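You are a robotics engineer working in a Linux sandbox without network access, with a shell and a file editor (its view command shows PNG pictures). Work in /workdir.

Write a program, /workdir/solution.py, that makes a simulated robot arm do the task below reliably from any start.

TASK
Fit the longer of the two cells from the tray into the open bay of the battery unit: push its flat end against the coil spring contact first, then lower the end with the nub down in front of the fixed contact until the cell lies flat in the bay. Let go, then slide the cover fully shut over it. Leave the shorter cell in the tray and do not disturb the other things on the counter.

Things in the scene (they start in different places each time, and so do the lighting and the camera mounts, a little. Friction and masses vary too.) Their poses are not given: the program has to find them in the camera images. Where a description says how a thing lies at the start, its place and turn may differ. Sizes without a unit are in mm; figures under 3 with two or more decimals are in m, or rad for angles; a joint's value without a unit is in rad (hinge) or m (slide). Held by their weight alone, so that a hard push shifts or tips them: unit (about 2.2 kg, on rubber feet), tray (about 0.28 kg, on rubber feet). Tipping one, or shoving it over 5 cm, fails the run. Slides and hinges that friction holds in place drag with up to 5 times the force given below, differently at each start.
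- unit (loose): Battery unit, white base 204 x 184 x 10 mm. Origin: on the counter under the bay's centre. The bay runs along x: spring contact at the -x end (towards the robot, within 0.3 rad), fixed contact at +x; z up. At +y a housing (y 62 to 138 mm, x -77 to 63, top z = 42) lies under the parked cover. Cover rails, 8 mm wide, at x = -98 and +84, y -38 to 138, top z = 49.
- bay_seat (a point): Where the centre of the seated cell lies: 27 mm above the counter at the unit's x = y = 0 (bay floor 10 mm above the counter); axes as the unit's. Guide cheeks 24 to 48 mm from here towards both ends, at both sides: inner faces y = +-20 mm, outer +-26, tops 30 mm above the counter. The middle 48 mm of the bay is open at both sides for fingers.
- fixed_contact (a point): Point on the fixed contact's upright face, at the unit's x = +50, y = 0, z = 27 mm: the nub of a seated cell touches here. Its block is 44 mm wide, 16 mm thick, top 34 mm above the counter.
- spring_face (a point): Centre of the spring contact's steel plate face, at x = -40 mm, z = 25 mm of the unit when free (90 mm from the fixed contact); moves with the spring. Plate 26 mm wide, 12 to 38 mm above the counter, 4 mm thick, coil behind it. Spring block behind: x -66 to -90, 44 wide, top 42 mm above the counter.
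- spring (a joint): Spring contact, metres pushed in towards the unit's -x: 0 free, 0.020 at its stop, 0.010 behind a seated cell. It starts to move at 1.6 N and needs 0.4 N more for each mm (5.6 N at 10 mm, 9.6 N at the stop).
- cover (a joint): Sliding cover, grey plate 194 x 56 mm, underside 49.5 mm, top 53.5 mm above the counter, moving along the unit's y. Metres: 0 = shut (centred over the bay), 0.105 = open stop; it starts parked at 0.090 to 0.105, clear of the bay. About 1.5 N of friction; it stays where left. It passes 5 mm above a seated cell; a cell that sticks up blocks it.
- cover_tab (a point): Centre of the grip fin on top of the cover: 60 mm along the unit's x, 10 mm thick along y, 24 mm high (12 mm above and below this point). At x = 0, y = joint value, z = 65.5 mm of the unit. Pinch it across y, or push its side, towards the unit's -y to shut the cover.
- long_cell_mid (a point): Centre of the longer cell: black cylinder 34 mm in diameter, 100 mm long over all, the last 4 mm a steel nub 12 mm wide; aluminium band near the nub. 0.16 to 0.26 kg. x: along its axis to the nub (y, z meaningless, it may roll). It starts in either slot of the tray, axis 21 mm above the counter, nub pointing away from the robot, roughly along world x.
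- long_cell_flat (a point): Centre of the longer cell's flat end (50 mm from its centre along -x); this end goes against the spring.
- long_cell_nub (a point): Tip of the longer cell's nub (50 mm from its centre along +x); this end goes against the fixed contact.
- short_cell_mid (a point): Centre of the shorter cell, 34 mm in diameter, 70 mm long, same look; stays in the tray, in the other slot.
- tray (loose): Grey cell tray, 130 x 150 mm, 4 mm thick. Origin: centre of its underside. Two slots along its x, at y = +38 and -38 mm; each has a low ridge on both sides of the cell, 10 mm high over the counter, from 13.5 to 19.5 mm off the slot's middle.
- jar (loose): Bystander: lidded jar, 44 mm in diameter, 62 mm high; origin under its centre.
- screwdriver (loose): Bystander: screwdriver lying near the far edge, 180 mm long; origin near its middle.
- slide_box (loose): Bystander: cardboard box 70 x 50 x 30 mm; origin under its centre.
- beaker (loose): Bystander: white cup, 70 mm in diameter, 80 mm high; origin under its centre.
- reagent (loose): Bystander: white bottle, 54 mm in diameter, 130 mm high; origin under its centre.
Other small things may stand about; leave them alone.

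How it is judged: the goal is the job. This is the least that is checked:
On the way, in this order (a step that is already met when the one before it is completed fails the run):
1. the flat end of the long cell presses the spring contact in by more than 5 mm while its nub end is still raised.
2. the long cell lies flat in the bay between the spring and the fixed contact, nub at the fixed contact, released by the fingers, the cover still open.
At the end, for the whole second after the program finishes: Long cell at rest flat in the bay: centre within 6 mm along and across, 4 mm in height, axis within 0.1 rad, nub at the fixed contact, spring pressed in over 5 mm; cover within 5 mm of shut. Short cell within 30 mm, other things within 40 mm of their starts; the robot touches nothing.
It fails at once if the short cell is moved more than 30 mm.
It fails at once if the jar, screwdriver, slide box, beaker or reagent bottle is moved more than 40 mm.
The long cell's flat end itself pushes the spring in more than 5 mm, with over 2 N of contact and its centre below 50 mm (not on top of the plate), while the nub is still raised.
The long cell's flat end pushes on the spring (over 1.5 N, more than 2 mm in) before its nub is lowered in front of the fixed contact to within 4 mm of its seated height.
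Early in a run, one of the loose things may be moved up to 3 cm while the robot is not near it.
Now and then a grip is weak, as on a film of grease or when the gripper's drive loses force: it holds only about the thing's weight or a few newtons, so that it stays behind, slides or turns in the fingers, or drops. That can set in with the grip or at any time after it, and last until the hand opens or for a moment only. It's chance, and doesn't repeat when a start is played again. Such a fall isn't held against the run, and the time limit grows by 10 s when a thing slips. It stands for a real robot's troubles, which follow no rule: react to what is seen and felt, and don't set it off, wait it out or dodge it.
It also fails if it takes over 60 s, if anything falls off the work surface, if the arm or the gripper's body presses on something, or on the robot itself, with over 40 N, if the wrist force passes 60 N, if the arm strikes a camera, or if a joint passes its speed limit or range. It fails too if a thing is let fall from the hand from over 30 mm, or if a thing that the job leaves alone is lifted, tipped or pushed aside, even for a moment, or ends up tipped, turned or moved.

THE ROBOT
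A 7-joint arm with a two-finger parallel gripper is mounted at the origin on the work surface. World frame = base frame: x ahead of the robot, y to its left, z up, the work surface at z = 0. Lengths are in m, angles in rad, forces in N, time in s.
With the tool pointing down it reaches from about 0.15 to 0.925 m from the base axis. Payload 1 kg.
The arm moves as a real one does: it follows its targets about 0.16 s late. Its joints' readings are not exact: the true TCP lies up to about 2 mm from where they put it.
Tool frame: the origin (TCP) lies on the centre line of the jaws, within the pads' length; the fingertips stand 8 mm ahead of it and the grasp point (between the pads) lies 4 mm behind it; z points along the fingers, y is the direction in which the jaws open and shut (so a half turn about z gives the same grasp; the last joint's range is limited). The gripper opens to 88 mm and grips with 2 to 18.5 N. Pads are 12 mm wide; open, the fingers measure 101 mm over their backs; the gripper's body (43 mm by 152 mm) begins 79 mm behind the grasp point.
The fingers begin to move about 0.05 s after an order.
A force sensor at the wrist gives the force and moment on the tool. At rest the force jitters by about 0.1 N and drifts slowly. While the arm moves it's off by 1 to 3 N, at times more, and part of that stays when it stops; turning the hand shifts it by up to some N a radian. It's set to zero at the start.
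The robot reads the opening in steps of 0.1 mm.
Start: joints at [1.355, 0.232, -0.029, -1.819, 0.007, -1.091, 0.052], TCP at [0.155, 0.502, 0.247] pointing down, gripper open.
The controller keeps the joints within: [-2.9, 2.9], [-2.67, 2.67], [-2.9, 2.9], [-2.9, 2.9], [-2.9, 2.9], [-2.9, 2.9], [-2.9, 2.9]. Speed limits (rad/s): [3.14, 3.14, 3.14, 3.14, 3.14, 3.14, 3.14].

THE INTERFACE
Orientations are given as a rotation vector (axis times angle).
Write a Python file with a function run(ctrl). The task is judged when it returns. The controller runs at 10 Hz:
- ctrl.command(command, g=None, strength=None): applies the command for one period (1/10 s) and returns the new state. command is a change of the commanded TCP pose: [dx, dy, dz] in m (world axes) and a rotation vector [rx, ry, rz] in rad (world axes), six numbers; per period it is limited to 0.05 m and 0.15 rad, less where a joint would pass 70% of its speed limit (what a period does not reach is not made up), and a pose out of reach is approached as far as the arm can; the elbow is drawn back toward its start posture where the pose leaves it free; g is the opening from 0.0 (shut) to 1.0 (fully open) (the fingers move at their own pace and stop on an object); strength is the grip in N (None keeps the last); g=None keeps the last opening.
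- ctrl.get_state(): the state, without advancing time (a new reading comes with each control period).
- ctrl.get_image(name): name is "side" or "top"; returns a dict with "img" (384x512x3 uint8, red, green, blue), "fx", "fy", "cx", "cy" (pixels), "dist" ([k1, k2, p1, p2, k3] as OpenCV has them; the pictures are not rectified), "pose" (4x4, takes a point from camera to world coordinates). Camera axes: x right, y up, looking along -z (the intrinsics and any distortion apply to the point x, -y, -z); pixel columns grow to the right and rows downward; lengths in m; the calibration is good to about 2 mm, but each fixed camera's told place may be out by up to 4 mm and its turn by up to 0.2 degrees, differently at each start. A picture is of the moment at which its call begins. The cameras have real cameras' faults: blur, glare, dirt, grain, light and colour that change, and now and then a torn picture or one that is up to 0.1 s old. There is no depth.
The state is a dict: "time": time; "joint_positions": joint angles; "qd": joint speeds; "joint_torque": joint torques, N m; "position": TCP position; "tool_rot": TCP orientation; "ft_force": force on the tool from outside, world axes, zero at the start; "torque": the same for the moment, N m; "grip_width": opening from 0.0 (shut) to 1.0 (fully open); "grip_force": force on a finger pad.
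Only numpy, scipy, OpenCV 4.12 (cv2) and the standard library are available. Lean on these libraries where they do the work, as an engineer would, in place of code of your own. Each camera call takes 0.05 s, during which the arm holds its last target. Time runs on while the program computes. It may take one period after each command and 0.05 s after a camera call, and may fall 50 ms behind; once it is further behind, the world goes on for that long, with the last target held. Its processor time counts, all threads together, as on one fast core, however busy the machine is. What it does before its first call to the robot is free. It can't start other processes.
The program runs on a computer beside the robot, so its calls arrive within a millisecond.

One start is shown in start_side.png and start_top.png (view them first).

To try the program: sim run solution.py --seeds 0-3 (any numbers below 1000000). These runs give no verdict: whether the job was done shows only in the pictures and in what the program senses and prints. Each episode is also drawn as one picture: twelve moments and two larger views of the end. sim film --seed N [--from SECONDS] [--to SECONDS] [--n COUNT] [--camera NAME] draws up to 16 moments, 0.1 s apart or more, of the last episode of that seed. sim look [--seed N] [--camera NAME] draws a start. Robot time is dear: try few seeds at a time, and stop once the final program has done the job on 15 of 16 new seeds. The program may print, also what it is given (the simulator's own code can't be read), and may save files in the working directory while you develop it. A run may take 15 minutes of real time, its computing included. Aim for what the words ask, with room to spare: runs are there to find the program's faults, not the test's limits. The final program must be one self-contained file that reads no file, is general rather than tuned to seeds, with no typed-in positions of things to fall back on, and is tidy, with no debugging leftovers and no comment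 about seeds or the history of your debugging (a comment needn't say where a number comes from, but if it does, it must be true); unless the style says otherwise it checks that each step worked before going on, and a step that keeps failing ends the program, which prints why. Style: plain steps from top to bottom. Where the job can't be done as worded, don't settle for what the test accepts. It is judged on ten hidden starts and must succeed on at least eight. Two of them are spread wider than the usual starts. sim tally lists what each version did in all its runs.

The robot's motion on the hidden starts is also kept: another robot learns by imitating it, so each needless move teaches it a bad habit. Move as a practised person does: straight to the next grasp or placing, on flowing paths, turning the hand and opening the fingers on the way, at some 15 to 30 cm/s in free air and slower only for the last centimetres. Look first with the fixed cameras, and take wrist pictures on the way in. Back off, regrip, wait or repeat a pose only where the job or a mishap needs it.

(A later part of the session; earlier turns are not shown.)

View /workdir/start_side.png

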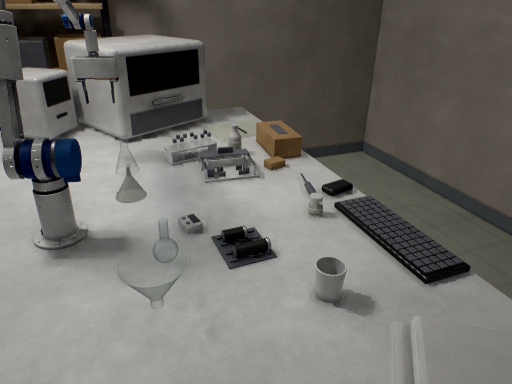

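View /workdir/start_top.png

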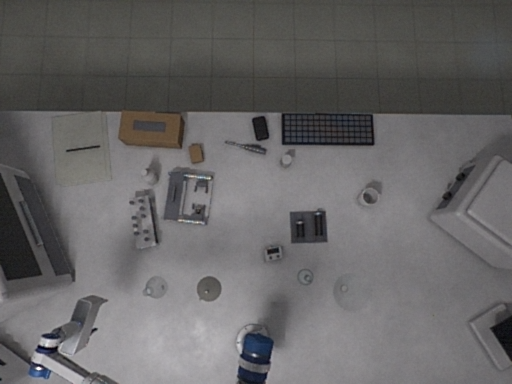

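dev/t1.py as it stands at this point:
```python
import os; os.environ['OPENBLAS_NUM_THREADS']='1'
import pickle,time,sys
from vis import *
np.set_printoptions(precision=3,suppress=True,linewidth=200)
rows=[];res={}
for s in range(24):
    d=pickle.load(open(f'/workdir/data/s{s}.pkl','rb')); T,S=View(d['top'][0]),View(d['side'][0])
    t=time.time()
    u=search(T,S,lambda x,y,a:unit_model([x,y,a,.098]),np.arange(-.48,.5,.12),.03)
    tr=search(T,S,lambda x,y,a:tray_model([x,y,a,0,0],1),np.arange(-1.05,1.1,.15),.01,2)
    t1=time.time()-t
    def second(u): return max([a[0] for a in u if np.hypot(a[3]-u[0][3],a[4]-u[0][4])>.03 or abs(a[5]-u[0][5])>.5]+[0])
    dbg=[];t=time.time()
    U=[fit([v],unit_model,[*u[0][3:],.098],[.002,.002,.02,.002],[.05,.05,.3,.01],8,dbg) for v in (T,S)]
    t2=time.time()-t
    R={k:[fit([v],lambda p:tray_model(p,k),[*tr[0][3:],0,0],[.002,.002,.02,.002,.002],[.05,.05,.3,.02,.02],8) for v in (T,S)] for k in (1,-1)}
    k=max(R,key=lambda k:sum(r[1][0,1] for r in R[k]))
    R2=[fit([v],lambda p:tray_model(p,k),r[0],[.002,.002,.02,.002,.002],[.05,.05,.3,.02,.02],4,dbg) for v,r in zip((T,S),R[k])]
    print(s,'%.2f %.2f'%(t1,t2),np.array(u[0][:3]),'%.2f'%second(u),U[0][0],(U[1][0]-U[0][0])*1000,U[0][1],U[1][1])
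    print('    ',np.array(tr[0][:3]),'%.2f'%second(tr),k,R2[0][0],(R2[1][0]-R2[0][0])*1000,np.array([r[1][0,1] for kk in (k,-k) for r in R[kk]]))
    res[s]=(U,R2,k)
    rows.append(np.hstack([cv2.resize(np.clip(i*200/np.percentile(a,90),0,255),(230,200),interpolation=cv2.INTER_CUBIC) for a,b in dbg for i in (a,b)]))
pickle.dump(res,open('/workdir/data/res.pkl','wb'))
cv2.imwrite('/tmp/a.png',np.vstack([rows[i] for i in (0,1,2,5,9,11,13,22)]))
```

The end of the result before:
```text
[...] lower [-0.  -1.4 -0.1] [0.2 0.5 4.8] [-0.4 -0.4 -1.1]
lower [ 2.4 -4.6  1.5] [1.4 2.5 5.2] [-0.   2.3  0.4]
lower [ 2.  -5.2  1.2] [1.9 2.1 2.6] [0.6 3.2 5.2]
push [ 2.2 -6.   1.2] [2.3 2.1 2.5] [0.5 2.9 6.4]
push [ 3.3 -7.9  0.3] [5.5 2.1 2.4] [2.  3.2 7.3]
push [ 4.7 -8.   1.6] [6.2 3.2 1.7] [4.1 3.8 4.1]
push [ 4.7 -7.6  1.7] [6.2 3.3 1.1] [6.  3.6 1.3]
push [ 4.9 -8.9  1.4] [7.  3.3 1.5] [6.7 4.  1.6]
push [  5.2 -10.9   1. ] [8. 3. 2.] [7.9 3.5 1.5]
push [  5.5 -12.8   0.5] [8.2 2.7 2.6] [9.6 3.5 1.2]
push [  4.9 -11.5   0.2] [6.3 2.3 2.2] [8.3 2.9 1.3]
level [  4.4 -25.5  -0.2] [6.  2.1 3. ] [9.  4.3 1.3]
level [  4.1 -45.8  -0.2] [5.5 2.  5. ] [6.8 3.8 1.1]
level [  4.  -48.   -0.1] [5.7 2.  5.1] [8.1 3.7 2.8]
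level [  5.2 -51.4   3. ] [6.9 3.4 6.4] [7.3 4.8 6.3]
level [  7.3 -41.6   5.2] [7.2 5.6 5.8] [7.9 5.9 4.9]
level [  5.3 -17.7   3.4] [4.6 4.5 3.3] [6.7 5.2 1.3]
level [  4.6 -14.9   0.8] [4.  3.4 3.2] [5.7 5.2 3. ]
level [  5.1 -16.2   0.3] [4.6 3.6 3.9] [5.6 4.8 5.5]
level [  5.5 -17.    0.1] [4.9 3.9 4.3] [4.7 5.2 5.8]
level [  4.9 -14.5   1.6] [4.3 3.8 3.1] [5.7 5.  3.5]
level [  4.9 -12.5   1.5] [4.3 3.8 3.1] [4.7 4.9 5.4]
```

```bash
cd /workdir; cat > solution.py <<'E'
"""Fit the long cell into the battery unit, spring end first, and slide the cover shut.

Things are found by drawing their known shapes and fitting the drawings to the pictures.
Touch takes out what error the cameras leave. The job itself is in run(), at the bottom.
A pose is (x, y, z, yaw, pitch) in m and rad; a positive pitch raises the +x (nub) end.
"""
import copy
from itertools import product

import cv2
import numpy as np
from scipy.optimize import least_squares
from scipy.spatial.transform import Rotation

MM = 0.001
TRIES = 4

FULL_OPENING = 88 * MM
WIDE_OPENING = 58 * MM      # round a cell whose place is known from the cameras alone
NARROW_OPENING = 46 * MM
GRIP = 18.5
LOWEST_TCP = 21.5 * MM      # keeps the fingertips above the tray's ridges and the unit's base
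TRAVEL_HEIGHT = 95 * MM
FAST, MEDIUM, SLOW = 0.28, 0.12, 0.04
TURN_RATE = 0.9

CELL_LENGTH = 100 * MM
CELL_WIDTH = 34 * MM
SEAT_HEIGHT = 27 * MM
TILT = 0.35
ENTRY_HEIGHT = 29.5 * MM    # of the flat end's centre while it presses the spring
PLATE_TOP = 38 * MM
PLATE_FREE = -40 * MM
PLATE_PRESSED = -55.5 * MM  # about midway between "the nub just clears" and the spring's stop
SPRING_GIVE = 6 * MM        # how far the arm yields to the pressed spring
FIN_TO_TCP = 11.5 * MM      # half the fin's thickness and one finger


class Mishap(Exception):
    """A step went wrong in a way that a new grip can mend."""


class GiveUp(Exception):
    """The job cannot go on."""


# ---------------------------------------------------------------- poses

def frame(x=0.0, y=0.0, z=0.0, yaw=0.0, pitch=0.0):
    matrix = np.eye(4)
    matrix[:3, :3] = Rotation.from_euler("ZY", [yaw, -pitch]).as_matrix()
    matrix[:3, 3] = x, y, z
    return matrix


def pose_of(matrix):
    x, y, z = matrix[:3, 0]
    return np.r_[matrix[:3, 3], np.arctan2(y, x), np.arctan2(z, np.hypot(x, y))]


def transform(matrix, points):
    return np.asarray(points) @ matrix[:3, :3].T + matrix[:3, 3]


# ---------------------------------------------------------------- shapes (sizes in mm)

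# Each paint has four tones, for faces that catch the light differently. These brightnesses
# are first guesses, which every fit adapts to its picture.
PAINTS = {"counter": 1.0, "base": 1.0, "housing": 0.9, "block": 0.35, "plate": 0.5, "coil": 0.4,
          "rail": 0.8, "cover": 0.45, "fin": 0.3, "tray": 0.35, "ridge": 0.25, "cell": 0.15,
          "band": 0.8, "cap": 0.4, "finger": 0.55, "pad": 0.1}
USUAL_TONES = np.outer(list(PAINTS.values()), [1.0, 0.75, 0.75, 0.9]).ravel()
FIRST_TONE = {paint: 4 * i for i, paint in enumerate(PAINTS)}


class Shape:
    """Four-cornered faces, each with its solid's centre, a tone and a layer (drawn low to high)."""

    def __init__(self, faces, centres, tones, layers):
        self.faces, self.centres, self.tones, self.layers = faces, centres, tones, layers

    def __add__(self, other):
        if other is None:
            return self
        return Shape(*map(np.concatenate, zip(vars(self).values(), vars(other).values())))

    def at(self, matrix, layers_up=0):
        return Shape(transform(matrix, self.faces), transform(matrix, self.centres), self.tones,
                     self.layers + layers_up)


def join(first, *others):
    return sum(others, first)


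def solid(faces, tones, layer):
    faces = np.array(faces) * MM
    centres = np.tile(faces.mean((0, 1)), (len(faces), 1))
    return Shape(faces, centres, np.array(tones), np.full(len(faces), layer))


def box(paint, layer, xs, ys, zs):
    corners = np.array(list(product(xs, ys, zs)))
    faces = corners[[[1, 5, 7, 3], [0, 1, 3, 2], [4, 6, 7, 5], [0, 4, 5, 1], [2, 3, 7, 6]]]
    return solid(faces, FIRST_TONE[paint] + np.array([0, 1, 1, 2, 2]), layer)


def rod(paint, layer, xs, radius, sides=16):
    angles = np.linspace(0, 2 * np.pi, sides + 1)
    back, front = (np.c_[np.full(sides + 1, x), radius * np.cos(angles), radius * np.sin(angles)]
                   for x in xs)
    wall = [[back[i], back[i + 1], front[i + 1], front[i]] for i in range(sides)]
    wall_tones = np.array([2, 1, 3, 0])[np.digitize(np.sin(angles[1:] - np.pi / sides), [0.3, 0.7, 0.9])]
    strips = [[i, i + 1, sides - 2 - i, sides - 1 - i] for i in range(sides // 2 - 1)]
    caps = [front[strip] for strip in strips] + [back[strip[::-1]] for strip in strips]
    return solid(wall + caps, np.r_[FIRST_TONE[paint] + wall_tones, [FIRST_TONE["cap"]] * len(caps)], layer)


def cell_of_length(length):
    end = length / 2
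    return join(rod("cell", 5, (-end, end - 13), 17), rod("band", 5, (end - 13, end - 6), 17),
                rod("cell", 5, (end - 6, end - 4), 17), rod("cap", 5, (end - 4, end), 6, sides=6))


LONG_CELL, SHORT_CELL = cell_of_length(100), cell_of_length(70)
TRAY = join(box("tray", 0, (-65, 65), (-75, 75), (1, 4)),
            *(box("ridge", 1, (-55, 55), (y - 3, y + 3), (4, 10)) for y in (-54.5, -21.5, 21.5, 54.5)))
BAY = join(*(box("block", 2, xs, (20, 26), (10, 30)) for xs in ((-48, -24), (24, 48))),
           *(box("block", 9, xs, (-26, -20), (10, 30)) for xs in ((-48, -24), (24, 48))),
           box("block", 3, (50, 66), (-22, 22), (10, 34)),
           box("block", 9, (-90, -66), (-22, 22), (10, 42)))
CHASSIS = join(box("base", 0, (-104, 100), (-46, 138), (2, 10)),
               box("housing", 1, (-77, 63), (62, 138), (10, 42)),
               *(box("rail", 11, (x - 4, x + 4), (-38, 138), (43, 49)) for x in (-98, 84)),
               *(box("rail", 10 if min(x, y) < 0 else 1, (x - 4, x + 4), (y - 4, y + 4), (10, 43))
                 for x in (-98, 84) for y in (-33, 50, 133)))
COVER = join(box("cover", 12, (-104, 90), (-28, 28), (49.5, 53.5)),
             box("fin", 13, (-30, 30), (-5, 5), (53.5, 77.5)))


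def spring_shape(plate):
    face = plate / MM
    return join(box("plate", 7, (face - 4, face), (-13, 13), (12, 38)),
                box("coil", 8, (-66, face - 4), (-10, 10), (15, 35)))


FREE_SPRING = spring_shape(PLATE_FREE)


def bay_shape(x, y, yaw):
    return (BAY + FREE_SPRING).at(frame(x, y, yaw=yaw))


def unit_shape(x, y, yaw, cover, spring=FREE_SPRING):
    return (CHASSIS + BAY + spring + COVER.at(frame(y=cover))).at(frame(x, y, yaw=yaw))


def tray_shape(x, y, yaw, short_x, long_x, slot, with_long_cell=True):
    shape = TRAY + SHORT_CELL.at(frame(short_x, -slot, 21 * MM))
    if with_long_cell:
        shape += LONG_CELL.at(frame(long_x, slot, 21 * MM))
    return shape.at(frame(x, y, yaw=yaw))


def layers_up(matrix):
    """What is above the unit's rails is drawn over all of the unit."""
    return 20 if matrix[2, 3] > 55 * MM else 0


def cell_shape(matrix):
    return LONG_CELL.at(matrix, layers_up(matrix))


def fingers_shape(hand, opening):
    half = opening / 2 / MM
    return join(box("pad", 4, (-6.5, 6.5), (half, half + 6.5), (-8, 70)),
                box("finger", 6, (-6.5, 6.5), (-half - 6.5, -half), (-8, 70))).at(hand, layers_up(hand))


# ---------------------------------------------------------------- fitting shapes to pictures

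FINE = 5    # drawings are made this many times finer than the pictures


def to_pixels(drawing, fine=FINE):
    small = cv2.resize(drawing, None, fx=1 / fine, fy=1 / fine, interpolation=cv2.INTER_AREA)
    return cv2.GaussianBlur(small, (0, 0), 0.6)


def edges(picture):
    """Play down shadows and uneven light."""
    return picture - 0.9 * cv2.blur(picture, (5, 5))


class View:
    """A grey picture from one camera; the median of several is free of tears."""

    def __init__(self, ctrl, name, count=1):
        shots = [ctrl.get_image(name) for _ in range(count)]
        greys = np.float32([cv2.cvtColor(shot["img"], cv2.COLOR_RGB2GRAY) for shot in shots])
        shot = shots[-1]
        self.name = name
        self.grey = np.median(greys, axis=0) if count > 1 else greys[0]
        self.eye = np.array(shot["pose"])[:3, 3]
        self.axes = np.array(shot["pose"])[:3, :3] * [1, -1, -1]
        self.matrix = np.array([[shot["fx"], 0, shot["cx"]], [0, shot["fy"], shot["cy"]], [0, 0, 1]])
        self.distortion = np.array(shot["dist"], float)

    def shifted(self, shift):
        """The same picture with the camera's told place corrected by (x, y)."""
        view = copy.copy(self)
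        view.eye = self.eye + np.r_[shift, 0]
        return view

    def project(self, points):
        local = (np.asarray(points) - self.eye) @ self.axes
        pixels = cv2.projectPoints(local.reshape(-1, 3), np.zeros(3), np.zeros(3), self.matrix,
                                   self.distortion)[0]
        return pixels.reshape(*local.shape[:-1], 2)

    def on_counter(self, pixel):
        slopes = cv2.undistortPoints(np.array([[pixel]], float), self.matrix, self.distortion).ravel()
        ray = self.axes @ np.r_[slopes, 1]
        return (self.eye - ray * self.eye[2] / ray[2])[:2]

    def window(self, shape, margin):
        """The corners, in pixels, of the part of the picture round a shape."""
        pixels = self.project(shape.faces).reshape(-1, 2)
        corners = [np.floor(pixels.min(0)) - margin, np.ceil(pixels.max(0)) + margin + 1]
        return np.clip(corners, 0, self.grey.shape[::-1]).astype(int)

    def crop(self, window):
        return self.grey[window[0, 1]:window[1, 1], window[0, 0]:window[1, 0]]

    def tone_map(self, shape, window, fine=FINE):
        """Which tone shows where in the window; 0 is the counter's."""
        drawing = np.zeros((window[1] - window[0])[::-1] * fine, np.uint8)
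        if shape is None:
            return drawing
        a, b, c, d = shape.faces.transpose(1, 0, 2)
        facing = np.sum(np.cross(c - a, d - b) * (self.eye - a), axis=1) > 0
        order = np.lexsort((-np.linalg.norm(shape.centres - self.eye, axis=1), shape.layers))
        order = order[facing[order]]
        outlines = (self.project(shape.faces[order]) - window[0] + 0.5) * fine - 0.5
        for outline, tone in zip(np.round(outlines * 16).astype(np.int32), shape.tones[order].tolist()):
            cv2.fillConvexPoly(drawing, outline, tone, shift=4)
        return drawing

    def draw(self, shape, window, tones=USUAL_TONES, fine=FINE):
        table = np.resize(tones, 256).astype(np.float32)
        return to_pixels(cv2.LUT(self.tone_map(shape, window, fine), table), fine)


class Comparison:
    """A window of a picture, and the tones with which a drawing in it looks most like it."""

    def __init__(self, view, shape, scenery):
        self.view, self.scenery = view, scenery
        self.window = view.window(shape, 4)
        outline = to_pixels(np.float32(view.tone_map(shape, self.window) > 0)) > 0.3
        self.near = cv2.dilate(np.uint8(outline), np.ones((5, 5), np.uint8)) > 0
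        self.seen = edges(view.crop(self.window))[self.near]
        self.tones, self.noise = USUAL_TONES, 1.0

    def adapt_tones(self, whole_shape, stiffness):
        """Solve for the tones, pulled towards the usual ones; return the squared error left."""
        tone_map = self.view.tone_map(whole_shape, self.window)
        used = np.flatnonzero(np.bincount(tone_map.ravel()))
        shares = np.array([edges(to_pixels(np.float32(tone_map == tone)))[self.near] for tone in used]).T
        gain, offset = np.linalg.lstsq(np.c_[shares @ USUAL_TONES[used], shares.sum(1)], self.seen)[0]
        self.tones = gain * USUAL_TONES + offset
        self.tones[used] = np.linalg.solve(shares.T @ shares + stiffness * np.eye(len(used)),
                                           shares.T @ self.seen + stiffness * self.tones[used])
        error = shares @ self.tones[used] - self.seen
        self.noise = max(1.5 * np.median(np.abs(error)), 0.02 * gain, 0.5)
        return error @ error

    def error(self, shape):
        drawn = edges(self.view.draw(shape + self.scenery, self.window, self.tones))[self.near]
        return (drawn - self.seen) / self.noise


def fit(views, model, start, steps, scenery=None, stiffnesses=(10, 1, 0.1)):
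    """Refine model's parameters; `steps` are changes of each that move it about half a pixel.

    Returns the parameters and the share of the pictures' detail, of that which the scenery
    leaves unexplained, that the model accounts for.
    """
    params = np.array(start, float)

    def errors(change):
        shape = model(*(params + change * steps))
        return np.concatenate([c.error(shape) for c in comparisons] + [change])

    def slopes(change):
        return np.transpose([(errors(change + d) - errors(change - d)) / 2 for d in np.eye(len(change))])

    for stiffness in stiffnesses:
        shape = model(*params)
        comparisons = [Comparison(view, shape, scenery) for view in views]
        left = np.array([c.adapt_tones(shape + scenery, stiffness) for c in comparisons])
        jacobian = slopes(np.zeros(len(params)))
        params += steps * least_squares(errors, np.zeros(len(params)), lambda _: jacobian.copy(),
                                        loss="soft_l1", f_scale=2, max_nfev=5, ftol=1e-3).x
    without = np.array([c.adapt_tones(scenery, stiffnesses[-1]) for c in comparisons])
    return params, np.mean(1 - left / without)


def match(view, shape, reach, prepare=np.asarray):
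    """Slide a drawing over the picture; return the scores and the first score's pixel shift."""
    inner, outer = view.window(shape, 2), view.window(shape, 2 + reach)
    if np.min(inner[1] - inner[0]) < 5:
        return np.zeros((1, 1), np.float32), np.zeros(2)
    drawing = view.draw(shape, inner, fine=3)
    scores = cv2.matchTemplate(prepare(view.crop(outer)), prepare(drawing), cv2.TM_CCOEFF_NORMED)
    return scores, outer[0] - inner[0]


def peaks(scores, count, spacing):
    for _ in range(count):
        _, score, _, place = cv2.minMaxLoc(scores)
        cv2.circle(scores, place, spacing, -1, -1)
        yield score, place


def search(top, side, model, yaws):
    """Roughly where on the counter model(x, y, yaw) suits both pictures best."""
    middle = top.matrix[:2, 2]
    found = []
    for yaw in yaws:
        scores, shift = match(top, model(*top.on_counter(middle), yaw), 130)
        found += [(score, (*top.on_counter(middle + shift + place), yaw))
                  for score, place in peaks(scores, 2, 10)]
    found = sorted(found, reverse=True)[:12]
    return max(found, key=lambda f: f[0] + match(side, model(*f[1]), 4)[0].max())[1]


def centred(view, model, params):
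    """The parameters with x and y moved to the best whole pixel nearby in this picture."""
    scores, shift = match(view, model(*params), 6, edges)
    pixel = view.project([*params[:2], 0]) + shift + cv2.minMaxLoc(scores)[3]
    return np.r_[view.on_counter(pixel), params[2:]]


def best_guess(view, model, guesses, scenery):
    """The guess whose drawing looks most like the picture."""
    shapes = [model(*guess) for guess in guesses]
    window = view.window(shapes[len(shapes) // 2], 10)
    seen = edges(view.crop(window))
    scores = [cv2.matchTemplate(seen, edges(view.draw(shape + scenery, window, fine=2)),
                                cv2.TM_CCOEFF_NORMED).item() for shape in shapes]
    return guesses[np.argmax(scores)]


# ---------------------------------------------------------------- finding the things

class Thing:
    """The unit or the tray: its model's parameters (x, y, yaw, ...) and its looks."""

    def __init__(self, model, views, fits):
        self.model = model
        self.steps = np.r_[2 * MM, 2 * MM, 0.02, np.full(len(fits[0]) - 3, 2 * MM)]
        self.params = np.mean(fits, axis=0)
        # The side camera has an equal say across its line of sight, and little along it.
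        sight = self.params[:2] - views[1].eye[:2]
        sight /= np.linalg.norm(sight)
        self.params[:2] -= 0.3 * sight * (sight @ (fits[1] - fits[0])[:2])
        self.camera_shift, self.looks = {}, {}
        for view, params in zip(views, fits):
            window = view.window(model(*params), 1)
            self.camera_shift[view.name] = self.params[:2] - params[:2]
            self.looks[view.name] = edges(view.crop(window)), view.project([*params[:2], 0]) - window[0]

    @property
    def frame(self):
        return frame(*self.params[:2], yaw=self.params[2])

    def local(self, matrix):
        return np.linalg.inv(self.frame) @ matrix

    def view(self, ctrl, name, count=1):
        """A new picture, its camera corrected so as to agree with this thing's place."""
        return View(ctrl, name, count).shifted(self.camera_shift[name])

    def correct(self, error):
        """Take in an (x, y) error of the cameras that was found by touch."""
        self.params[:2] += error
        for shift in self.camera_shift.values():
            shift += error

    def sight(self, view, scenery=None):
        """The parameters as this picture shows them, or None if the thing is hidden."""
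        patch, origin = self.looks[view.name]
        window = view.window(self.model(*self.params), 14)
        scores = cv2.matchTemplate(edges(view.crop(window)), patch, cv2.TM_CCOEFF_NORMED)
        _, score, _, place = cv2.minMaxLoc(scores)
        if score < 0.3:
            return None
        start = np.r_[view.on_counter(window[0] + place + origin), self.params[2:]]
        return fit([view], self.model, start, self.steps, scenery, (0.3, 0.1))[0]

    def follow(self, ctrl, view, scenery=None):
        """Update the place if this picture and a second one show that the thing was moved."""
        seen = self.sight(view, scenery)
        if seen is None or np.linalg.norm(seen[:2] - self.params[:2]) < 3 * MM:
            return
        for _ in range(TRIES):
            before, seen = seen, self.sight(self.view(ctrl, view.name), scenery)
            if seen is None:
                return
            if np.linalg.norm(seen[:2] - before[:2]) < 3 * MM:
                self.params = seen
                return


def cameras_agree(fits):
    difference = np.abs(fits[0] - fits[1])
    return np.linalg.norm(difference[:2]) < 35 * MM and difference[2] < 0.08


def find_unit(views):
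    parked = 98 * MM
    steps = np.array([2 * MM, 2 * MM, 0.02, 2 * MM])
    rough = search(*views, lambda *place: unit_shape(*place, parked), np.linspace(-0.6, 0.6, 11))
    fits = []
    for view in views:
        # The matt parts of the bay come first: the rails glare and the cover's shadow misleads.
        place, _ = fit([view], bay_shape, centred(view, bay_shape, rough), steps[:3], stiffnesses=(10, 1))
        fits.append(fit([view], unit_shape, [*place, parked], steps, stiffnesses=(0.3, 0.1))[0])
    return Thing(unit_shape, views, fits) if cameras_agree(fits) else None


class Tray(Thing):
    """Its parameters are x, y, yaw and the places of the short and the long cell along their slots."""

    def __init__(self, slot, views, fits):
        self.slot = slot
        super().__init__(lambda *params: tray_shape(*params, slot), views, fits)

    @property
    def long_cell(self):
        return self.frame @ frame(self.params[4], self.slot, 21 * MM)


def find_tray(views):
    steps = np.array([2 * MM, 2 * MM, 0.02, 4 * MM, 4 * MM])
    rough = search(*views, lambda *place: tray_shape(*place, 0, 0, 38 * MM), np.linspace(-1.2, 1.2, 17))
    layouts = []
    for slot in (38 * MM, -38 * MM):
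        def model(*params):
            return tray_shape(*params, slot)
        fits, scores = zip(*(fit([view], model, centred(view, model, [*rough, 0, 0]), steps) for view in views))
        layouts.append((sum(scores), slot, fits))
    _, slot, fits = max(layouts)
    return Tray(slot, views, fits) if cameras_agree(fits) else None


def cell_in_plane(view, plane, guesses, scenery):
    """Fit (x, z, pitch) of a cell that is known to be in the x-z plane of the frame `plane`."""
    def model(x, z, pitch):
        return cell_shape(plane @ frame(x, 0, z, 0, pitch))
    start = best_guess(view, model, guesses, scenery)
    (x, z, pitch), score = fit([view], model, start, np.array([2 * MM, 2 * MM, 0.04]), scenery, (3, 0.3))
    return frame(x, 0, z, 0, pitch), score
E
cat > dev/t6.py <<'E'
import os; os.environ['OPENBLAS_NUM_THREADS']='1'
import sys,pickle,time; sys.path.insert(0,'/workdir')
import solution as S
from solution import *
cv2.setNumThreads(1)
np.set_printoptions(precision=1,suppress=True,linewidth=220)
class C:
    def __init__(s,d): s.d=d
    def get_image(s,n): return s.d[n][0]
if __name__=='__main__':
  F=[];of=S.fit
  def f(*a,**k): r=of(*a,**k); F.append(r); return r
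  S.fit=f;E=[]
  for s in range(24):
    c=C(pickle.load(open(f'/workdir/data/s{s}.pkl','rb'))); V=[View(c,n) for n in('top','side')]; F.clear()
    t=time.process_time(); u=find_unit(V); t1=time.process_time(); r=find_tray(V); t2=time.process_time()
    i,j=(4,6) if r.slot>0 else (6,4)
    px=lambda a,b:V[1].project([*a[:2],.02])-V[1].project([*b[:2],.02])
    e=np.r_[px(F[3][0],F[1][0])-px(F[i+1][0],F[i][0]),(F[3][0]-F[1][0])[2:]*1e3,(F[i+1][0]-F[i][0])[2:]*1e3];E.append(e)
    re=np.concatenate([(x.sight(x.view(c,n))-x.params)[:2]*1e3 for x in(u,r) for n in('top','side')]); t3=time.process_time()
    print(s,'%.2f %.2f %.2f'%(t1-t,t2-t1,(t3-t2)/4),r.slot,e,np.array([F[k][1] for k in(i,i+1,j,j+1)])*100,re)
  print(np.mean(E,0),np.std(E,0))
E
python3 dev/t6.py
```

```text
0 0.10 0.21 0.02 -0.038 [-0.  -0.7  0.1 -1.1 -1.1  0.2  0. ] [80.1 70.9 46.7 42.2] [-0.1  0.2 -0.  -0.  -0.1  0.2  0.   0.2]
1 0.09 0.21 0.02 0.038 [-1.1 -1.1  0.5  0.9  0.2  7.6  1.1] [90.1 63.7 70.6 52. ] [-0.2  0.  -0.  -0.1 -0.2  0.  -0.2  0.1]
2 0.09 0.20 0.02 -0.038 [-0.3 -0.3 -5.  -1.3  7.8  0.5 -0.3] [64.4 69.1 42.6 38.3] [-0.1 -0.3  0.  -0.1 -0.1  0.2  0.1  0. ]
3 0.10 0.21 0.02 -0.038 [-0.1  0.2 -3.5 -2.7 -2.7 -0.7 -1.5] [74.5 59.9 43.6 38.3] [-0.1  0.2 -0.  -0.   0.   0.2  0.4 -0. ]
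4 0.10 0.21 0.02 0.038 [-0.3 -0.4 -0.9  0.3  7.8  0.8  0.9] [90.  74.5 59.6 50. ] [-0.3 -0.2 -0.   0.  -0.1 -0.  -0.5  0. ]
5 0.09 0.21 0.02 -0.038 [-0.8 -0.5  1.5  1.2  2.5 -4.7 -1.6] [70.7 57.7 70.7 46.7] [-0.1 -0.   0.  -0.  -0.1  0.2 -0.2 -0.1]
6 0.10 0.21 0.02 -0.038 [ 0.7 -0.  -0.4 -1.6 -1.   0.8 -6.7] [67.4 58.2 62.8 53.7] [-0.1 -0.1 -0.1  0.1 -0.   0.  -0.2 -0. ]
7 0.10 0.22 0.02 0.038 [ 0.2 -0.2 -0.7 -2.3 -0.4  0.3 -1.8] [84.1 58.4 62.6 49.8] [ 0.1 -0.  -0.   0.  -0.2  0.   0.3  0.2]
8 0.10 0.21 0.02 -0.038 [ 2.8 -0.5 -5.8 -2.2  2.   7.6  7.9] [66.7 59.1 63.1 58.1] [-0.1  0.4  0.1  0.  -0.   0.1  3.2 -0.6]
9 0.10 0.21 0.02 -0.038 [ -0.9  -0.5  -0.4  -2.8  -3.5  -8.  -18.6] [46.3 61.  48.5 52. ] [-0.  -0.5  0.  -0.  -0.  -0.  -0.1 -0.2]
10 0.10 0.21 0.03 0.038 [ 0.1 -0.3  2.8 -0.4 -3.   0.9  0.4] [84.8 74.1 55.1 49.9] [-0.2 -0.1 -0.1  0.1 -0.1 -0.   0.1 -0. ]
11 0.09 0.24 0.03 0.038 [-0.5  0.2 -1.5  3.3  1.9  0.5  0.8] [76.9 59.8 60.5 49. ] [ 0.1  0.3  0.   0.   0.1  0.2  0.1 -0.1]
12 0.10 0.21 0.02 0.038 [ -0.4   0.7   2.2   2.9  13.4  -0.7 -11.6] [52.6 54.9 44.6 44.5] [ 0.   0.  -0.  -0.1 -0.1 -0.2 -0.2  0. ]
13 0.10 0.22 0.02 0.038 [ -0.2  -0.2   1.7  -2.7  -2.4 -12.1 -11.7] [68.7 52.9 65.7 49.8] [-0.1 -0.   0.3  0.1  0.  -0.1  0.2  0. ]
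14 0.10 0.24 0.03 0.038 [ 0.3 -0.1 -4.  -0.5  1.4 -0.   0.2] [86.6 78.4 68.9 58. ] [-0.   0.3  0.1  0.   0.  -0.   0.  -0. ]
15 0.11 0.23 0.02 0.038 [ 0.1 -0.3 -3.9 -0.3  0.1 -0.3  0.2] [86.8 77.1 60.9 53.1] [-0.  -0.2  0.1 -0.1 -0.1 -0.   0.   0. ]
16 0.10 0.24 0.03 0.038 [-0.6  0.7 -3.6 -3.4  6.1 -1.  -5.3] [57.8 64.1 56.2 59. ] [-0.2 -0.7 -0.1 -0.3 -0.1  0.1  0.1 -0. ]
17 0.10 0.21 0.03 0.038 [-0.8 -0.5 -1.6 -2.3  2.7  9.9 -1.1] [72.1 54.7 50.8 47. ] [ 0.  -0.  -0.  -0.1 -0.1  0.3  0.   0.2]
18 0.10 0.21 0.02 0.038 [ -0.7  -0.5   2.2   1.9   2.1 -11.9   1.3] [79.2 61.9 64.7 50.8] [-0.  -0.3  0.  -0.1 -0.1  0.1  0.   0. ]
19 0.09 0.22 0.02 0.038 [ 0.4 -0.3  0.   0.6  2.8  0.5  0.4] [79.1 82.  45.3 52.2] [ 0.1  0.  -0.  -0.   0.1 -0.1  0.1 -0.1]
20 0.09 0.20 0.02 -0.038 [-0.2  0.4  9.8 -6.   8.5  0.3  8.8] [88.8 67.2 84.5 59.3] [-0.1 -0.3  0.   0.2 -0.1  0.1  0.1  0.1]
21 0.10 0.22 0.02 -0.038 [-0.1 -1.5 -3.8  1.8 -1.4 -8.6 -4.5] [58.3 41.8 59.1 38.5] [ 0.2  0.4  0.   0.   0.   0.   0.4 -0.2]
22 0.09 0.21 0.02 0.038 [-1.4 -0.3 -1.6  1.8 -8.1 -2.3 -3.8] [87.3 46.3 66.2 35.1] [ 0.  -0.1 -0.  -0.   0.   0.3  0.   0. ]
23 0.10 0.20 0.02 0.038 [-0.5 -0.2 -1.2 -0.7 10.5 10.   0.6] [87.3 61.1 52.4 50.1] [ 0.  -0.  -0.   0.   0.  -0.  -0.1  0.1]
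[-0.2 -0.3 -0.7 -0.7  1.9 -0.4 -1.9] [0.8 0.5 3.2 2.2 4.9 5.7 5.7]
```

```bash
cd /workdir; python3 - <<'E'
import re
t=open('solution.py').read()
def rep(a,b):
    global t
    assert t.count(a)==1,a
    t=t.replace(a,b)
def redef(name,new):
    global t
    m=re.search(r'^def %s\(.*?(?=\n\n\n|\Z)'%name,t,re.S|re.M); t=t[:m.start()]+new.strip('\n')+t[m.end():]
redef('centred','''
def centred(view, model, params, reach=6):
    """The parameters with x and y moved to the best whole pixel nearby in this picture."""
    shape = model(*params)
    comparison = Comparison(view, shape, None, reach)
    shifts = list(product(range(-reach, reach + 1), repeat=2))
    picture = edges(view.crop(comparison.window))
    seen = np.transpose([np.roll(picture, (-dy, -dx), (0, 1))[comparison.near] for dx, dy in shifts])
    _, errors = comparison.solve_tones(shape, seen, stiffness=20)
    shift = shifts[np.argmin(errors.var(axis=0) / seen.var(axis=0))]
    return np.r_[view.on_counter(view.project([*params[:2], 0]) + shift), params[2:]]
''')
redef('best_guess','''
def best_guess(views, model, guesses, scenery=None):
    """The guess whose drawing looks most like the pictures."""
    shapes = [model(*guess) for guess in guesses]
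    scores = np.zeros(len(guesses))
    for view in views:
        window = view.window(shapes[len(shapes) // 2], 10)
        seen = edges(view.crop(window))
        scores += [cv2.matchTemplate(seen, edges(view.draw(shape + scenery, window, fine=3)),
                                     cv2.TM_CCOEFF_NORMED).item() for shape in shapes]
    return guesses[np.argmax(scores)]
''')
rep("best_guess(view, model, guesses, scenery)","best_guess([view], model, guesses, scenery)")
rep("def __init__(self, view, shape, scenery):","def __init__(self, view, shape, scenery, margin=0):")
rep("view.window(shape, 4)","view.window(shape, 4 + margin)")
a=t.index("    def adapt_tones"); b=t.index("    def error(self")
t=t[:a]+'''    def solve_tones(self, whole_shape, seen, stiffness):
        """The tones, pulled towards the usual ones, and the errors left, for each column of `seen`."""
        tone_map = self.view.tone_map(whole_shape, self.window)
        used = np.flatnonzero(np.bincount(tone_map.ravel()))
        shares = np.array([edges(to_pixels(np.float32(tone_map == tone)))[self.near] for tone in used]).T
        gain_and_offset = np.c_[USUAL_TONES, np.ones_like(USUAL_TONES)]
        tones = gain_and_offset @ np.linalg.pinv(shares @ gain_and_offset[used]) @ seen
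        tones[used] = np.linalg.solve(shares.T @ shares + stiffness * np.eye(len(used)),
                                      shares.T @ seen + stiffness * tones[used])
        return tones, shares @ tones[used] - seen

    def adapt_tones(self, whole_shape, stiffness):
        """Take on the tones that suit the picture; return the squared error left."""
        self.tones, error = self.solve_tones(whole_shape, self.seen, stiffness)
        self.noise = max(1.5 * np.median(np.abs(error)), 0.02 * np.ptp(self.tones), 0.5)
        return error @ error

'''+t[b:]
redef('find_unit','''
def find_unit(views):
    parked = 98 * MM
    steps = np.array([2 * MM, 2 * MM, 0.02, 2 * MM])
    rough = search(*views, lambda *place: unit_shape(*place, parked), np.linspace(-0.6, 0.6, 11))
    fits = []
    for view in views:
        # The matt parts of the bay come first: the rails glare and the cover's shadow misleads.
        place, _ = fit([view], bay_shape, centred(view, bay_shape, rough), steps[:3], stiffnesses=(10, 1))
        start = centred(view, unit_shape, [*place, parked], reach=3)
        fits.append(fit([view], unit_shape, start, steps, stiffnesses=(1, 0.1))[0])
    return Thing(unit_shape, views, fits) if cameras_agree(fits) else None
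''')
redef('find_tray','''
def find_tray(views):
    def any_layout(*place):
        return tray_shape(*place, 0, 0, 38 * MM)

    steps = np.array([2 * MM, 2 * MM, 0.02, 2 * MM, 2 * MM])
    rough = search(*views, any_layout, np.linspace(-1.2, 1.2, 17))
    places = [fit([view], any_layout, centred(view, any_layout, rough), steps[:3], stiffnesses=(10, 1))[0]
              for view in views]

    # Which slot has the long cell, and where along the slots do the two lie?
    aligned = [view.shifted(places[0][:2] - place[:2]) for view, place in zip(views, places)]
    layout = partial(tray_shape, *places[0])
    slides = np.linspace(-24, 24, 13) * MM
    _, long_x, slot = best_guess(aligned, layout, list(product([0], slides, [38 * MM, -38 * MM])))
    short_x, _, _ = best_guess(aligned, layout, list(product(slides, [long_x], [slot])))

    model = partial(tray_shape, slot=slot)
    fits = [fit([view], model, [*place, short_x, long_x], steps, stiffnesses=(1, 0.1))[0]
            for view, place in zip(views, places)]
    return Tray(slot, views, fits) if cameras_agree(fits) else None
''')
rep("lambda *params: tray_shape(*params, slot), views","partial(tray_shape, slot=slot), views")
rep("from itertools","from functools import partial\nfrom itertools")
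open('solution.py','w').write(t)
t=open('dev/t6.py').read()
rep("i,j=(4,6) if r.slot>0 else (6,4)","""i=6
    al=[v.shifted(r.camera_shift[v.name]) for v in V]; sl=np.linspace(-24,24,13)*MM
    def sc(*g):
        o=[]
        for v in al:
            w=v.window(r.model(*r.params),10); o.append(cv2.matchTemplate(edges(v.crop(w)),edges(v.draw(tray_shape(*r.params[:3],*g),w,fine=3)),cv2.TM_CCOEFF_NORMED).item())
        return sum(o),g
    M=[]
    for k in (r.slot,-r.slot):
        a=max(sc(0,x,k) for x in sl); b=max(sc(x,a[1][1],k) for x in sl); M.append((a[0],b[0]))""")
rep("np.array([F[k][1] for k in(i,i+1,j,j+1)])*100","(np.array(M[0])-M[1])*100,r.params[3:]*1e3,np.array([F[k][1] for k in(1,3,6,7)])*100")
open('dev/t6.py','w').write(t)
E
python3 dev/t6.py
```

```text
0 0.14 0.24 0.06 -0.038 [-0.1 -0.8 -9.4 -3.2 -0.3 -0.  -0.9] [21.2 11. ] [0.5 7. ] [43.2 54.8 81.4 71.6] [ 0.   0.3  0.1 -0.1 -0.   0.2 -0.  -0. ]
1 0.13 0.23 0.06 0.038 [-1.1 -1.1  1.1  0.2  0.6  0.5  0. ] [ 4.7 10. ] [-4.8  0.7] [38.7 51.5 90.5 74.6] [-0.2  0.2 -0.  -0.  -0.   0.  -0.3  0.1]
2 0.14 0.24 0.05 -0.038 [-0.3 -0.3 -4.2 -1.5  4.2 -0.1 -0.3] [3.2 6.4] [-6.1 -2.2] [39.6 60.4 66.2 69. ] [-0.1 -0.3 -0.  -0.  -0.   0.1 -0.   0. ]
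3 0.13 0.24 0.06 -0.038 [ -4.8  -1.5  -2.1  -3.3 -24.1  -1.3  -0.6] [4.8 5.2] [ 5.4 -1.5] [39.2 58.4 74.3 31.4] [ 0.1 -0.1 -0.1 -0.2  0.   0.2 -0.9  0.1]
4 0.14 0.24 0.06 0.038 [-0.1 -0.5 -0.3 -1.3  7.7  1.   1.4] [12.6 12. ] [-2.9  7.3] [39.9 52.1 90.1 76. ] [-0.1 -0.1 -0.  -0.  -0.   0.  -0.2  0. ]
5 0.13 0.25 0.06 -0.038 [-0.8 -0.6  0.1  0.6  6.2  0.7  0.4] [ 7.4 13.4] [-11.4  -1.6] [41.1 52.7 89.5 70.9] [-0.1  0.3 -0.2 -0.1  0.   0.2 -0.  -0. ]
6 0.14 0.24 0.06 -0.038 [ 0.7 -0.3  2.2 -1.8  2.2  0.6 -0.7] [4.9 7.7] [  3.  -13.4] [53.2 54.1 86.5 73.4] [-0.1  0.6 -0.   0.  -0.   0.   0.  -0. ]
7 0.13 0.25 0.06 0.038 [ 0.2 -0.2 -0.4 -1.4  3.  -0.1 -0. ] [5.7 6.6] [-4.6  8. ] [67.7 60.7 87.  63.7] [ 0.3 -0.1 -0.1 -0.1 -0.  -0.   0.3  0.2]
8 0.14 0.24 0.05 -0.038 [ 0.2 -0.2 -3.2 -2.4  4.2  0.8  0.6] [14.6 17.6] [-10.3  -8.4] [36.8 56.7 86.  84.3] [ 0.1  0.1  0.1 -0.   0.   0.1 -0.1 -0.1]
9 0.13 0.23 0.05 -0.038 [-1.  -0.7 -0.2  2.8 -3.3 -3.  -3. ] [ 1.7 10.7] [-13.1 -13.4] [27.4 48.9 67.8 67.2] [ 0.1  0.1 -0.  -0.1  0.   0.2  0.   0. ]
10 0.13 0.23 0.05 0.038 [-0.  -0.4  4.5 -0.7 -4.2  0.5 -0.3] [20.6  9.2] [ 1.3 -2.7] [48.7 56.1 85.  73.4] [-0.2  0.  -0.1 -0.1 -0.  -0.  -0.  -0. ]
11 0.12 0.25 0.06 0.038 [-0.9  0.1  0.4  3.5  7.9 -0.1  0.7] [11. 12.] [3.2 9.6] [40.8 55.4 77.6 67. ] [-0.1  0.3 -0.  -0.  -0.2  0.2 -0.1  0.3]
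12 0.13 0.24 0.05 0.038 [-0.6  1.   1.8  3.1  5.7 -0.2  0.8] [ 8.1 13.2] [-9.1  8.6] [47.7 47.9 59.7 56.8] [-0.2 -0.7 -0.  -0.2 -0.1 -0.2 -0.6  0.1]
13 0.13 0.23 0.06 0.038 [-0.3 -0.3  1.4 -2.6 -3.3  1.1  0.7] [ 6.9 13.2] [-10.4   9. ] [45.2 53.3 85.5 79.8] [-0.   0.   0.3  0.2 -0.1 -0.  -0.1  0.1]
14 0.13 0.23 0.05 0.038 [ 0.3 -0.2 -3.4 -0.5 -0.5  0.1 -0.2] [8.3 6.7] [ 3.4 -0.8] [44.4 53.4 86.8 78.3] [0.  0.6 0.1 0.1 0.1 0.  0.  0. ]
15 0.12 0.24 0.05 0.038 [-0.  -0.5 -6.2 -0.6  2.5 -0.4 -0.4] [15.3  7.9] [ 1.4 -1.3] [47.  65.4 87.  77.5] [ 0.   0.7  0.1 -0.1 -0.1 -0.  -0.  -0.1]
16 0.12 0.26 0.06 0.038 [-0.7  0.5 -0.9 -2.6  7.6 -2.2 -2. ] [1.1 8.9] [ -8.9 -11.2] [45.  57.1 79.7 75.8] [-0.   0.3 -0.1 -0.2 -0.1 -0.2  0.   0. ]
17 0.13 0.24 0.06 0.038 [-0.9 -0.5 -2.5 -2.4  1.2 -0.6 -0.9] [ 4.5 12.7] [-10.5   5. ] [34.7 50.3 72.1 63.3] [ 0.  -0.   0.  -0.1 -0.   0.3  0.   0.2]
18 0.13 0.24 0.06 0.038 [-0.7 -0.5  3.1  1.9 -1.7  0.7 -0.1] [0.9 6.3] [ 8.6 -1.5] [34.6 55.6 85.4 69.7] [-0.1 -0.3  0.  -0.   0.  -0.   0.1  0. ]
19 0.12 0.24 0.06 0.038 [ 0.2 -0.5 -0.4  0.4  2.1  0.4 -0.1] [18.4 11.5] [-2.6 -4.7] [58.6 53.5 79.  81.1] [ 0.1  0.9  0.  -0.   0.1 -0.   0.  -0. ]
20 0.12 0.23 0.06 -0.038 [-0.7  0.2  0.7 -2.1  7.9 -0.3 -0.5] [14.3  6.6] [ 3.7 -5.8] [42.1 63.2 88.8 79.1] [-0.5  1.1 -0.1 -0.1  0.1  0.  -0.1 -0. ]
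21 0.12 0.25 0.06 -0.038 [-0.3 -1.8 -4.8  0.  -1.1 -0.9 -0.4] [0.8 9.6] [11.1 11.3] [56.7 61.6 75.  58.5] [ 0.4  1.4  0.   0.   0.   0.   0.1 -0.1]
22 0.12 0.24 0.06 0.038 [-1.4 -0.4 -2.   0.6 -8.3 -1.7 -3.5] [5.2 1.9] [ -1.1 -12.1] [57.7 59.7 87.7 46.7] [-0.   0.5 -0.   0.  -0.3  0.1  0.1 -0.1]
23 0.12 0.23 0.05 0.038 [-0.5 -0.2 -2.1 -1.2  8.4 -0.2  0.4] [ 7.8 14.3] [-10.4   5.4] [62.9 60.9 87.9 78.6] [ 0.   0.  -0.   0.   0.1  0.  -0.1  0.1]
[-0.6 -0.4 -1.1 -0.6  1.  -0.2 -0.4] [1.  0.6 3.  1.9 6.8 1.  1.1]
```

```bash
cd /workdir; cat > dev/ed.py <<'E'
import re
class Ed:
    def __init__(s,f='/workdir/solution.py'): s.f=f; s.t=open(f).read()
    def rep(s,a,b):
        assert s.t.count(a)==1,(s.t.count(a),a)
        s.t=s.t.replace(a,b)
    def redef(s,name,new):
        m=re.search(r'^(def|class) %s\b.*?(?=\n\n\n|\n\Z)'%name,s.t,re.S|re.M); s.t=s.t[:m.start()]+new.strip('\n')+s.t[m.end():]
    def save(s): open(s.f,'w').write(s.t)
E
cd dev; python3 - <<'E'
from ed import *
e=Ed()
e.redef('centred','''
def moved_by_pixels(view, params, shift):
    return np.r_[view.on_counter(view.project([*params[:2], 0]) + shift), params[2:]]


def roughly_centred(view, model, params):
    """The parameters with x and y moved to where a drawing in the usual tones matches best."""
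    scores, shift = match(view, model(*params), 6, edges)
    return moved_by_pixels(view, params, shift + cv2.minMaxLoc(scores)[3])


def centred(view, model, params, reach=3):
    """The same over a few pixels, with tones that adapt to the picture."""
    shape = model(*params)
    comparison = Comparison(view, shape, None, reach)
    shifts = list(product(range(-reach, reach + 1), repeat=2))
    picture = edges(view.crop(comparison.window))
    seen = np.transpose([np.roll(picture, (-dy, -dx), (0, 1))[comparison.near] for dx, dy in shifts])
    _, errors = comparison.solve_tones(shape, seen, stiffness=20)
    return moved_by_pixels(view, params, shifts[np.argmin(errors.var(axis=0) / seen.var(axis=0))])
''')
e.rep("""        place, _ = fit([view], bay_shape, centred(view, bay_shape, rough), steps[:3], stiffnesses=(10, 1))
""","""        start = roughly_centred(view, bay_shape, rough)
        place, _ = fit([view], bay_shape, start, steps[:3], stiffnesses=(10, 1))
""")
e.redef('find_tray','''
def fit_tray(views, rough, slot):
    """Fit the tray with the long cell in this slot; return the score and each camera's parameters."""
    steps = np.array([2 * MM, 2 * MM, 0.02, 2 * MM, 2 * MM])
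    model = partial(tray_shape, slot=slot)
    cells_midway = partial(model, short_x=0, long_x=0)
    places = [fit([view], cells_midway, roughly_centred(view, cells_midway, rough), steps[:3],
                  stiffnesses=(10, 10))[0] for view in views]

    aligned = [view.shifted(places[0][:2] - place[:2]) for view, place in zip(views, places)]
    slides = np.linspace(-20, 20, 11) * MM
    _, long_x = best_guess(aligned, partial(model, *places[0]), list(product([0], slides)))
    cells = best_guess(aligned, partial(model, *places[0]), list(product(slides, [long_x])))

    fits, scores = zip(*(fit([view], model, centred(view, model, [*place, *cells]), steps, stiffnesses=(1, 0.1))
                         for view, place in zip(views, places)))
    return sum(scores), slot, fits


def find_tray(views):
    rough = search(*views, partial(tray_shape, short_x=0, long_x=0, slot=38 * MM), np.linspace(-1.2, 1.2, 17))
    _, slot, fits = max(fit_tray(views, rough, slot) for slot in (38 * MM, -38 * MM))
    return Tray(slot, views, fits) if cameras_agree(fits) else None
''')
e.save()
e=Ed('t6.py'); a=e.t.index('    i=6'); b=e.t.index('    px=')
e.t=e.t[:a]+"    i,j=(6,10) if r.slot>0 else (10,6)\n"+e.t[b:]
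e.rep("(np.array(M[0])-M[1])*100,","");e.rep("(1,3,6,7)","(1,3,i,i+1,j,j+1)");e.save()
E
python3 t6.py
```

```text
0 0.13 0.36 0.03 -0.038 [ -0.1  -0.7 -11.7  -2.   -0.2  -0.4  -0.9] [0.4 7. ] [45.1 54.2 81.3 71.4 76.2 55.8] [ 0.1  0.6  0.   0.  -0.   0.1 -0.   0. ]
1 0.12 0.36 0.03 0.038 [-1.1 -1.1  0.8  0.5  0.6  0.5  0.1] [-4.6  0.8] [38.7 51.7 90.4 75.  82.4 61.6] [-0.1  0.1  0.   0.   0.  -0.  -0.1 -0. ]
2 0.12 0.33 0.02 -0.038 [-0.3 -0.3 -5.5 -0.9  6.3 -0.2 -0.3] [-6.  -2.1] [39.7 60.4 66.3 68.7 60.2 45.1] [-0.1 -0.3  0.  -0.1  0.   0.1 -0.   0. ]
3 0.11 0.34 0.03 -0.038 [-0.2  0.2 -2.1 -3.3  1.1 -1.3 -2.3] [ 5.2 -2.2] [39.2 58.4 73.7 60.9 71.2 46.1] [ 0.1 -0.1 -0.1 -0.2 -0.   0.2  0.  -0. ]
4 0.12 0.34 0.03 0.038 [-0.3 -0.5 -0.1 -0.9  7.2  1.   1.2] [-2.8  7.2] [38.8 52.1 90.2 77.1 82.3 66.9] [-0.3 -0.1 -0.   0.  -0.   0.  -0.2  0.1]
5 0.12 0.35 0.02 -0.038 [-0.8 -0.6  0.1  0.6  6.   0.8  0.4] [-11.4  -1.6] [41.1 52.7 89.3 70.8 74.1 54.4] [-0.1  0.3 -0.2 -0.1 -0.1  0.2 -0.   0. ]
6 0.12 0.38 0.03 -0.038 [ 0.6 -0.2  2.2 -1.8  4.2  0.6 -0.9] [  2.7 -13.3] [53.2 54.1 86.4 73.  80.2 58. ] [-0.1  0.6 -0.   0.   0.   0.  -0.   0. ]
7 0.14 0.43 0.03 0.038 [ 0.1 -0.1 -0.1 -1.6  2.7 -0.2 -0.5] [-4.8  8. ] [67.7 60.7 87.  64.1 77.3 55.1] [ 0.2 -0.1 -0.1 -0.1 -0.1  0.1  0.4  0.3]
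8 0.14 0.37 0.03 -0.038 [ 0.3 -0.3 -3.2 -2.4  6.8  1.4  0.9] [-10.1  -8.2] [36.8 56.7 85.1 80.2 63.3 60. ] [ 0.1  0.1  0.1 -0.  -0.1  0.   0.2  0.1]
9 0.13 0.37 0.03 -0.038 [-1.3 -0.9 -0.   3.3 -1.3 -2.5 -2.3] [-13.2 -13.1] [27.4 49.7 67.2 67.4 49.2 51.9] [ 0.1  0.2 -0.   0.1 -0.2 -0.2 -0.   0.1]
10 0.14 0.39 0.03 0.038 [-0.  -0.4  4.  -0.6 -4.4  0.5 -0.3] [ 1.3 -2.7] [48.7 56.  85.1 73.3 79.  64.1] [-0.2  0.   0.  -0.   0.1 -0.  -0.1 -0. ]
11 0.13 0.42 0.03 0.038 [-0.7  0.2  0.4  3.5  5.6  0.5  1.1] [ 3.7 10.1] [40.8 55.4 77.2 69.6 65.9 47.7] [-0.1  0.3 -0.  -0.   0.  -0.2 -0.2  0.1]
12 0.13 0.38 0.03 0.038 [-0.4  0.9  1.8  3.1 14.6  0.3  2.8] [-9.3 10.3] [47.7 47.9 60.1 55.4 44.4 48. ] [-0.2 -0.7 -0.  -0.2 -0.1 -0.2 -0.   0. ]
13 0.14 0.38 0.03 0.038 [-0.2 -0.3  1.7 -2.7 -3.6  1.3  0.7] [-10.4   8.9] [45.2 53.2 85.5 79.7 66.  51.2] [-0.1 -0.   0.3  0.2 -0.1  0.  -0.   0.1]
14 0.13 0.38 0.03 0.038 [ 0.3 -0.2 -3.4 -0.5 -0.7 -0.1 -0.5] [ 3.4 -1. ] [44.4 53.4 86.8 78.2 82.4 68. ] [ 0.   0.6  0.1  0.1  0.   0.  -0.   0. ]
15 0.12 0.39 0.03 0.038 [-0.  -0.5 -6.2 -0.6  1.6 -0.4 -0.4] [ 1.4 -1.3] [47.  65.4 87.  77.7 84.  62.3] [ 0.   0.7  0.1 -0.1 -0.1 -0.   0.  -0. ]
16 0.12 0.41 0.03 0.038 [-0.7  0.5 -0.9 -2.6  8.5 -2.3 -2. ] [ -8.8 -11.2] [45.  57.1 79.4 75.7 55.3 61.3] [-0.   0.3 -0.1 -0.2 -0.  -0.1  0.   0.1]
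17 0.14 0.36 0.03 0.038 [-0.9 -0.5 -2.1 -2.2  1.1 -0.5 -0.8] [-10.4   4.9] [34.7 50.3 72.3 63.5 56.1 47.8] [ 0.  -0.  -0.  -0.1  0.   0.1 -0.   0.1]
18 0.12 0.37 0.03 0.038 [-0.7 -0.5  3.1  1.9  0.6  1.1  0.1] [ 8.9 -1.4] [34.6 55.6 85.4 70.1 77.5 57.6] [-0.1 -0.3  0.  -0.  -0.  -0.   0.  -0. ]
19 0.12 0.38 0.03 0.038 [ 0.3 -0.5 -0.4  0.4  1.7  0.4  0. ] [-2.6 -4.7] [58.6 53.5 78.7 81.1 67.2 69.4] [ 0.1  0.9  0.  -0.   0.  -0.   0.  -0.1]
20 0.13 0.36 0.03 -0.038 [-0.6  0.1  0.7 -2.1  7.5 -0.2 -0.9] [ 3.6 -6. ] [42.1 63.2 88.9 78.9 85.1 62.7] [-0.5  1.1 -0.1 -0.1 -0.   0.   0.  -0. ]
21 0.12 0.38 0.03 -0.038 [-0.2 -1.8 -4.8  0.   0.3 -0.4 -0.4] [10.9 11.2] [56.7 61.6 75.2 59.1 58.9 40.3] [ 0.4  1.4  0.   0.   0.   0.2  0.  -0. ]
22 0.12 0.37 0.03 0.038 [-1.4 -0.4 -2.   0.6 -4.6 -2.5 -3.5] [ -1.6 -12. ] [57.7 59.7 87.2 46.2 82.7 38. ] [-0.   0.5 -0.   0.  -0.3  0.1 -0.  -0. ]
23 0.12 0.34 0.03 0.038 [-0.3 -0.2 -2.1 -1.2  7.2  0.3  0.4] [-10.3   5.3] [62.9 60.9 88.1 79.2 58.9 51.8] [ 0.   0.  -0.   0.   0.  -0.   0.1  0.1]
[-0.4 -0.3 -1.2 -0.5  2.9 -0.1 -0.3] [0.5 0.5 3.3 1.9 4.5 1.1 1.3]
```

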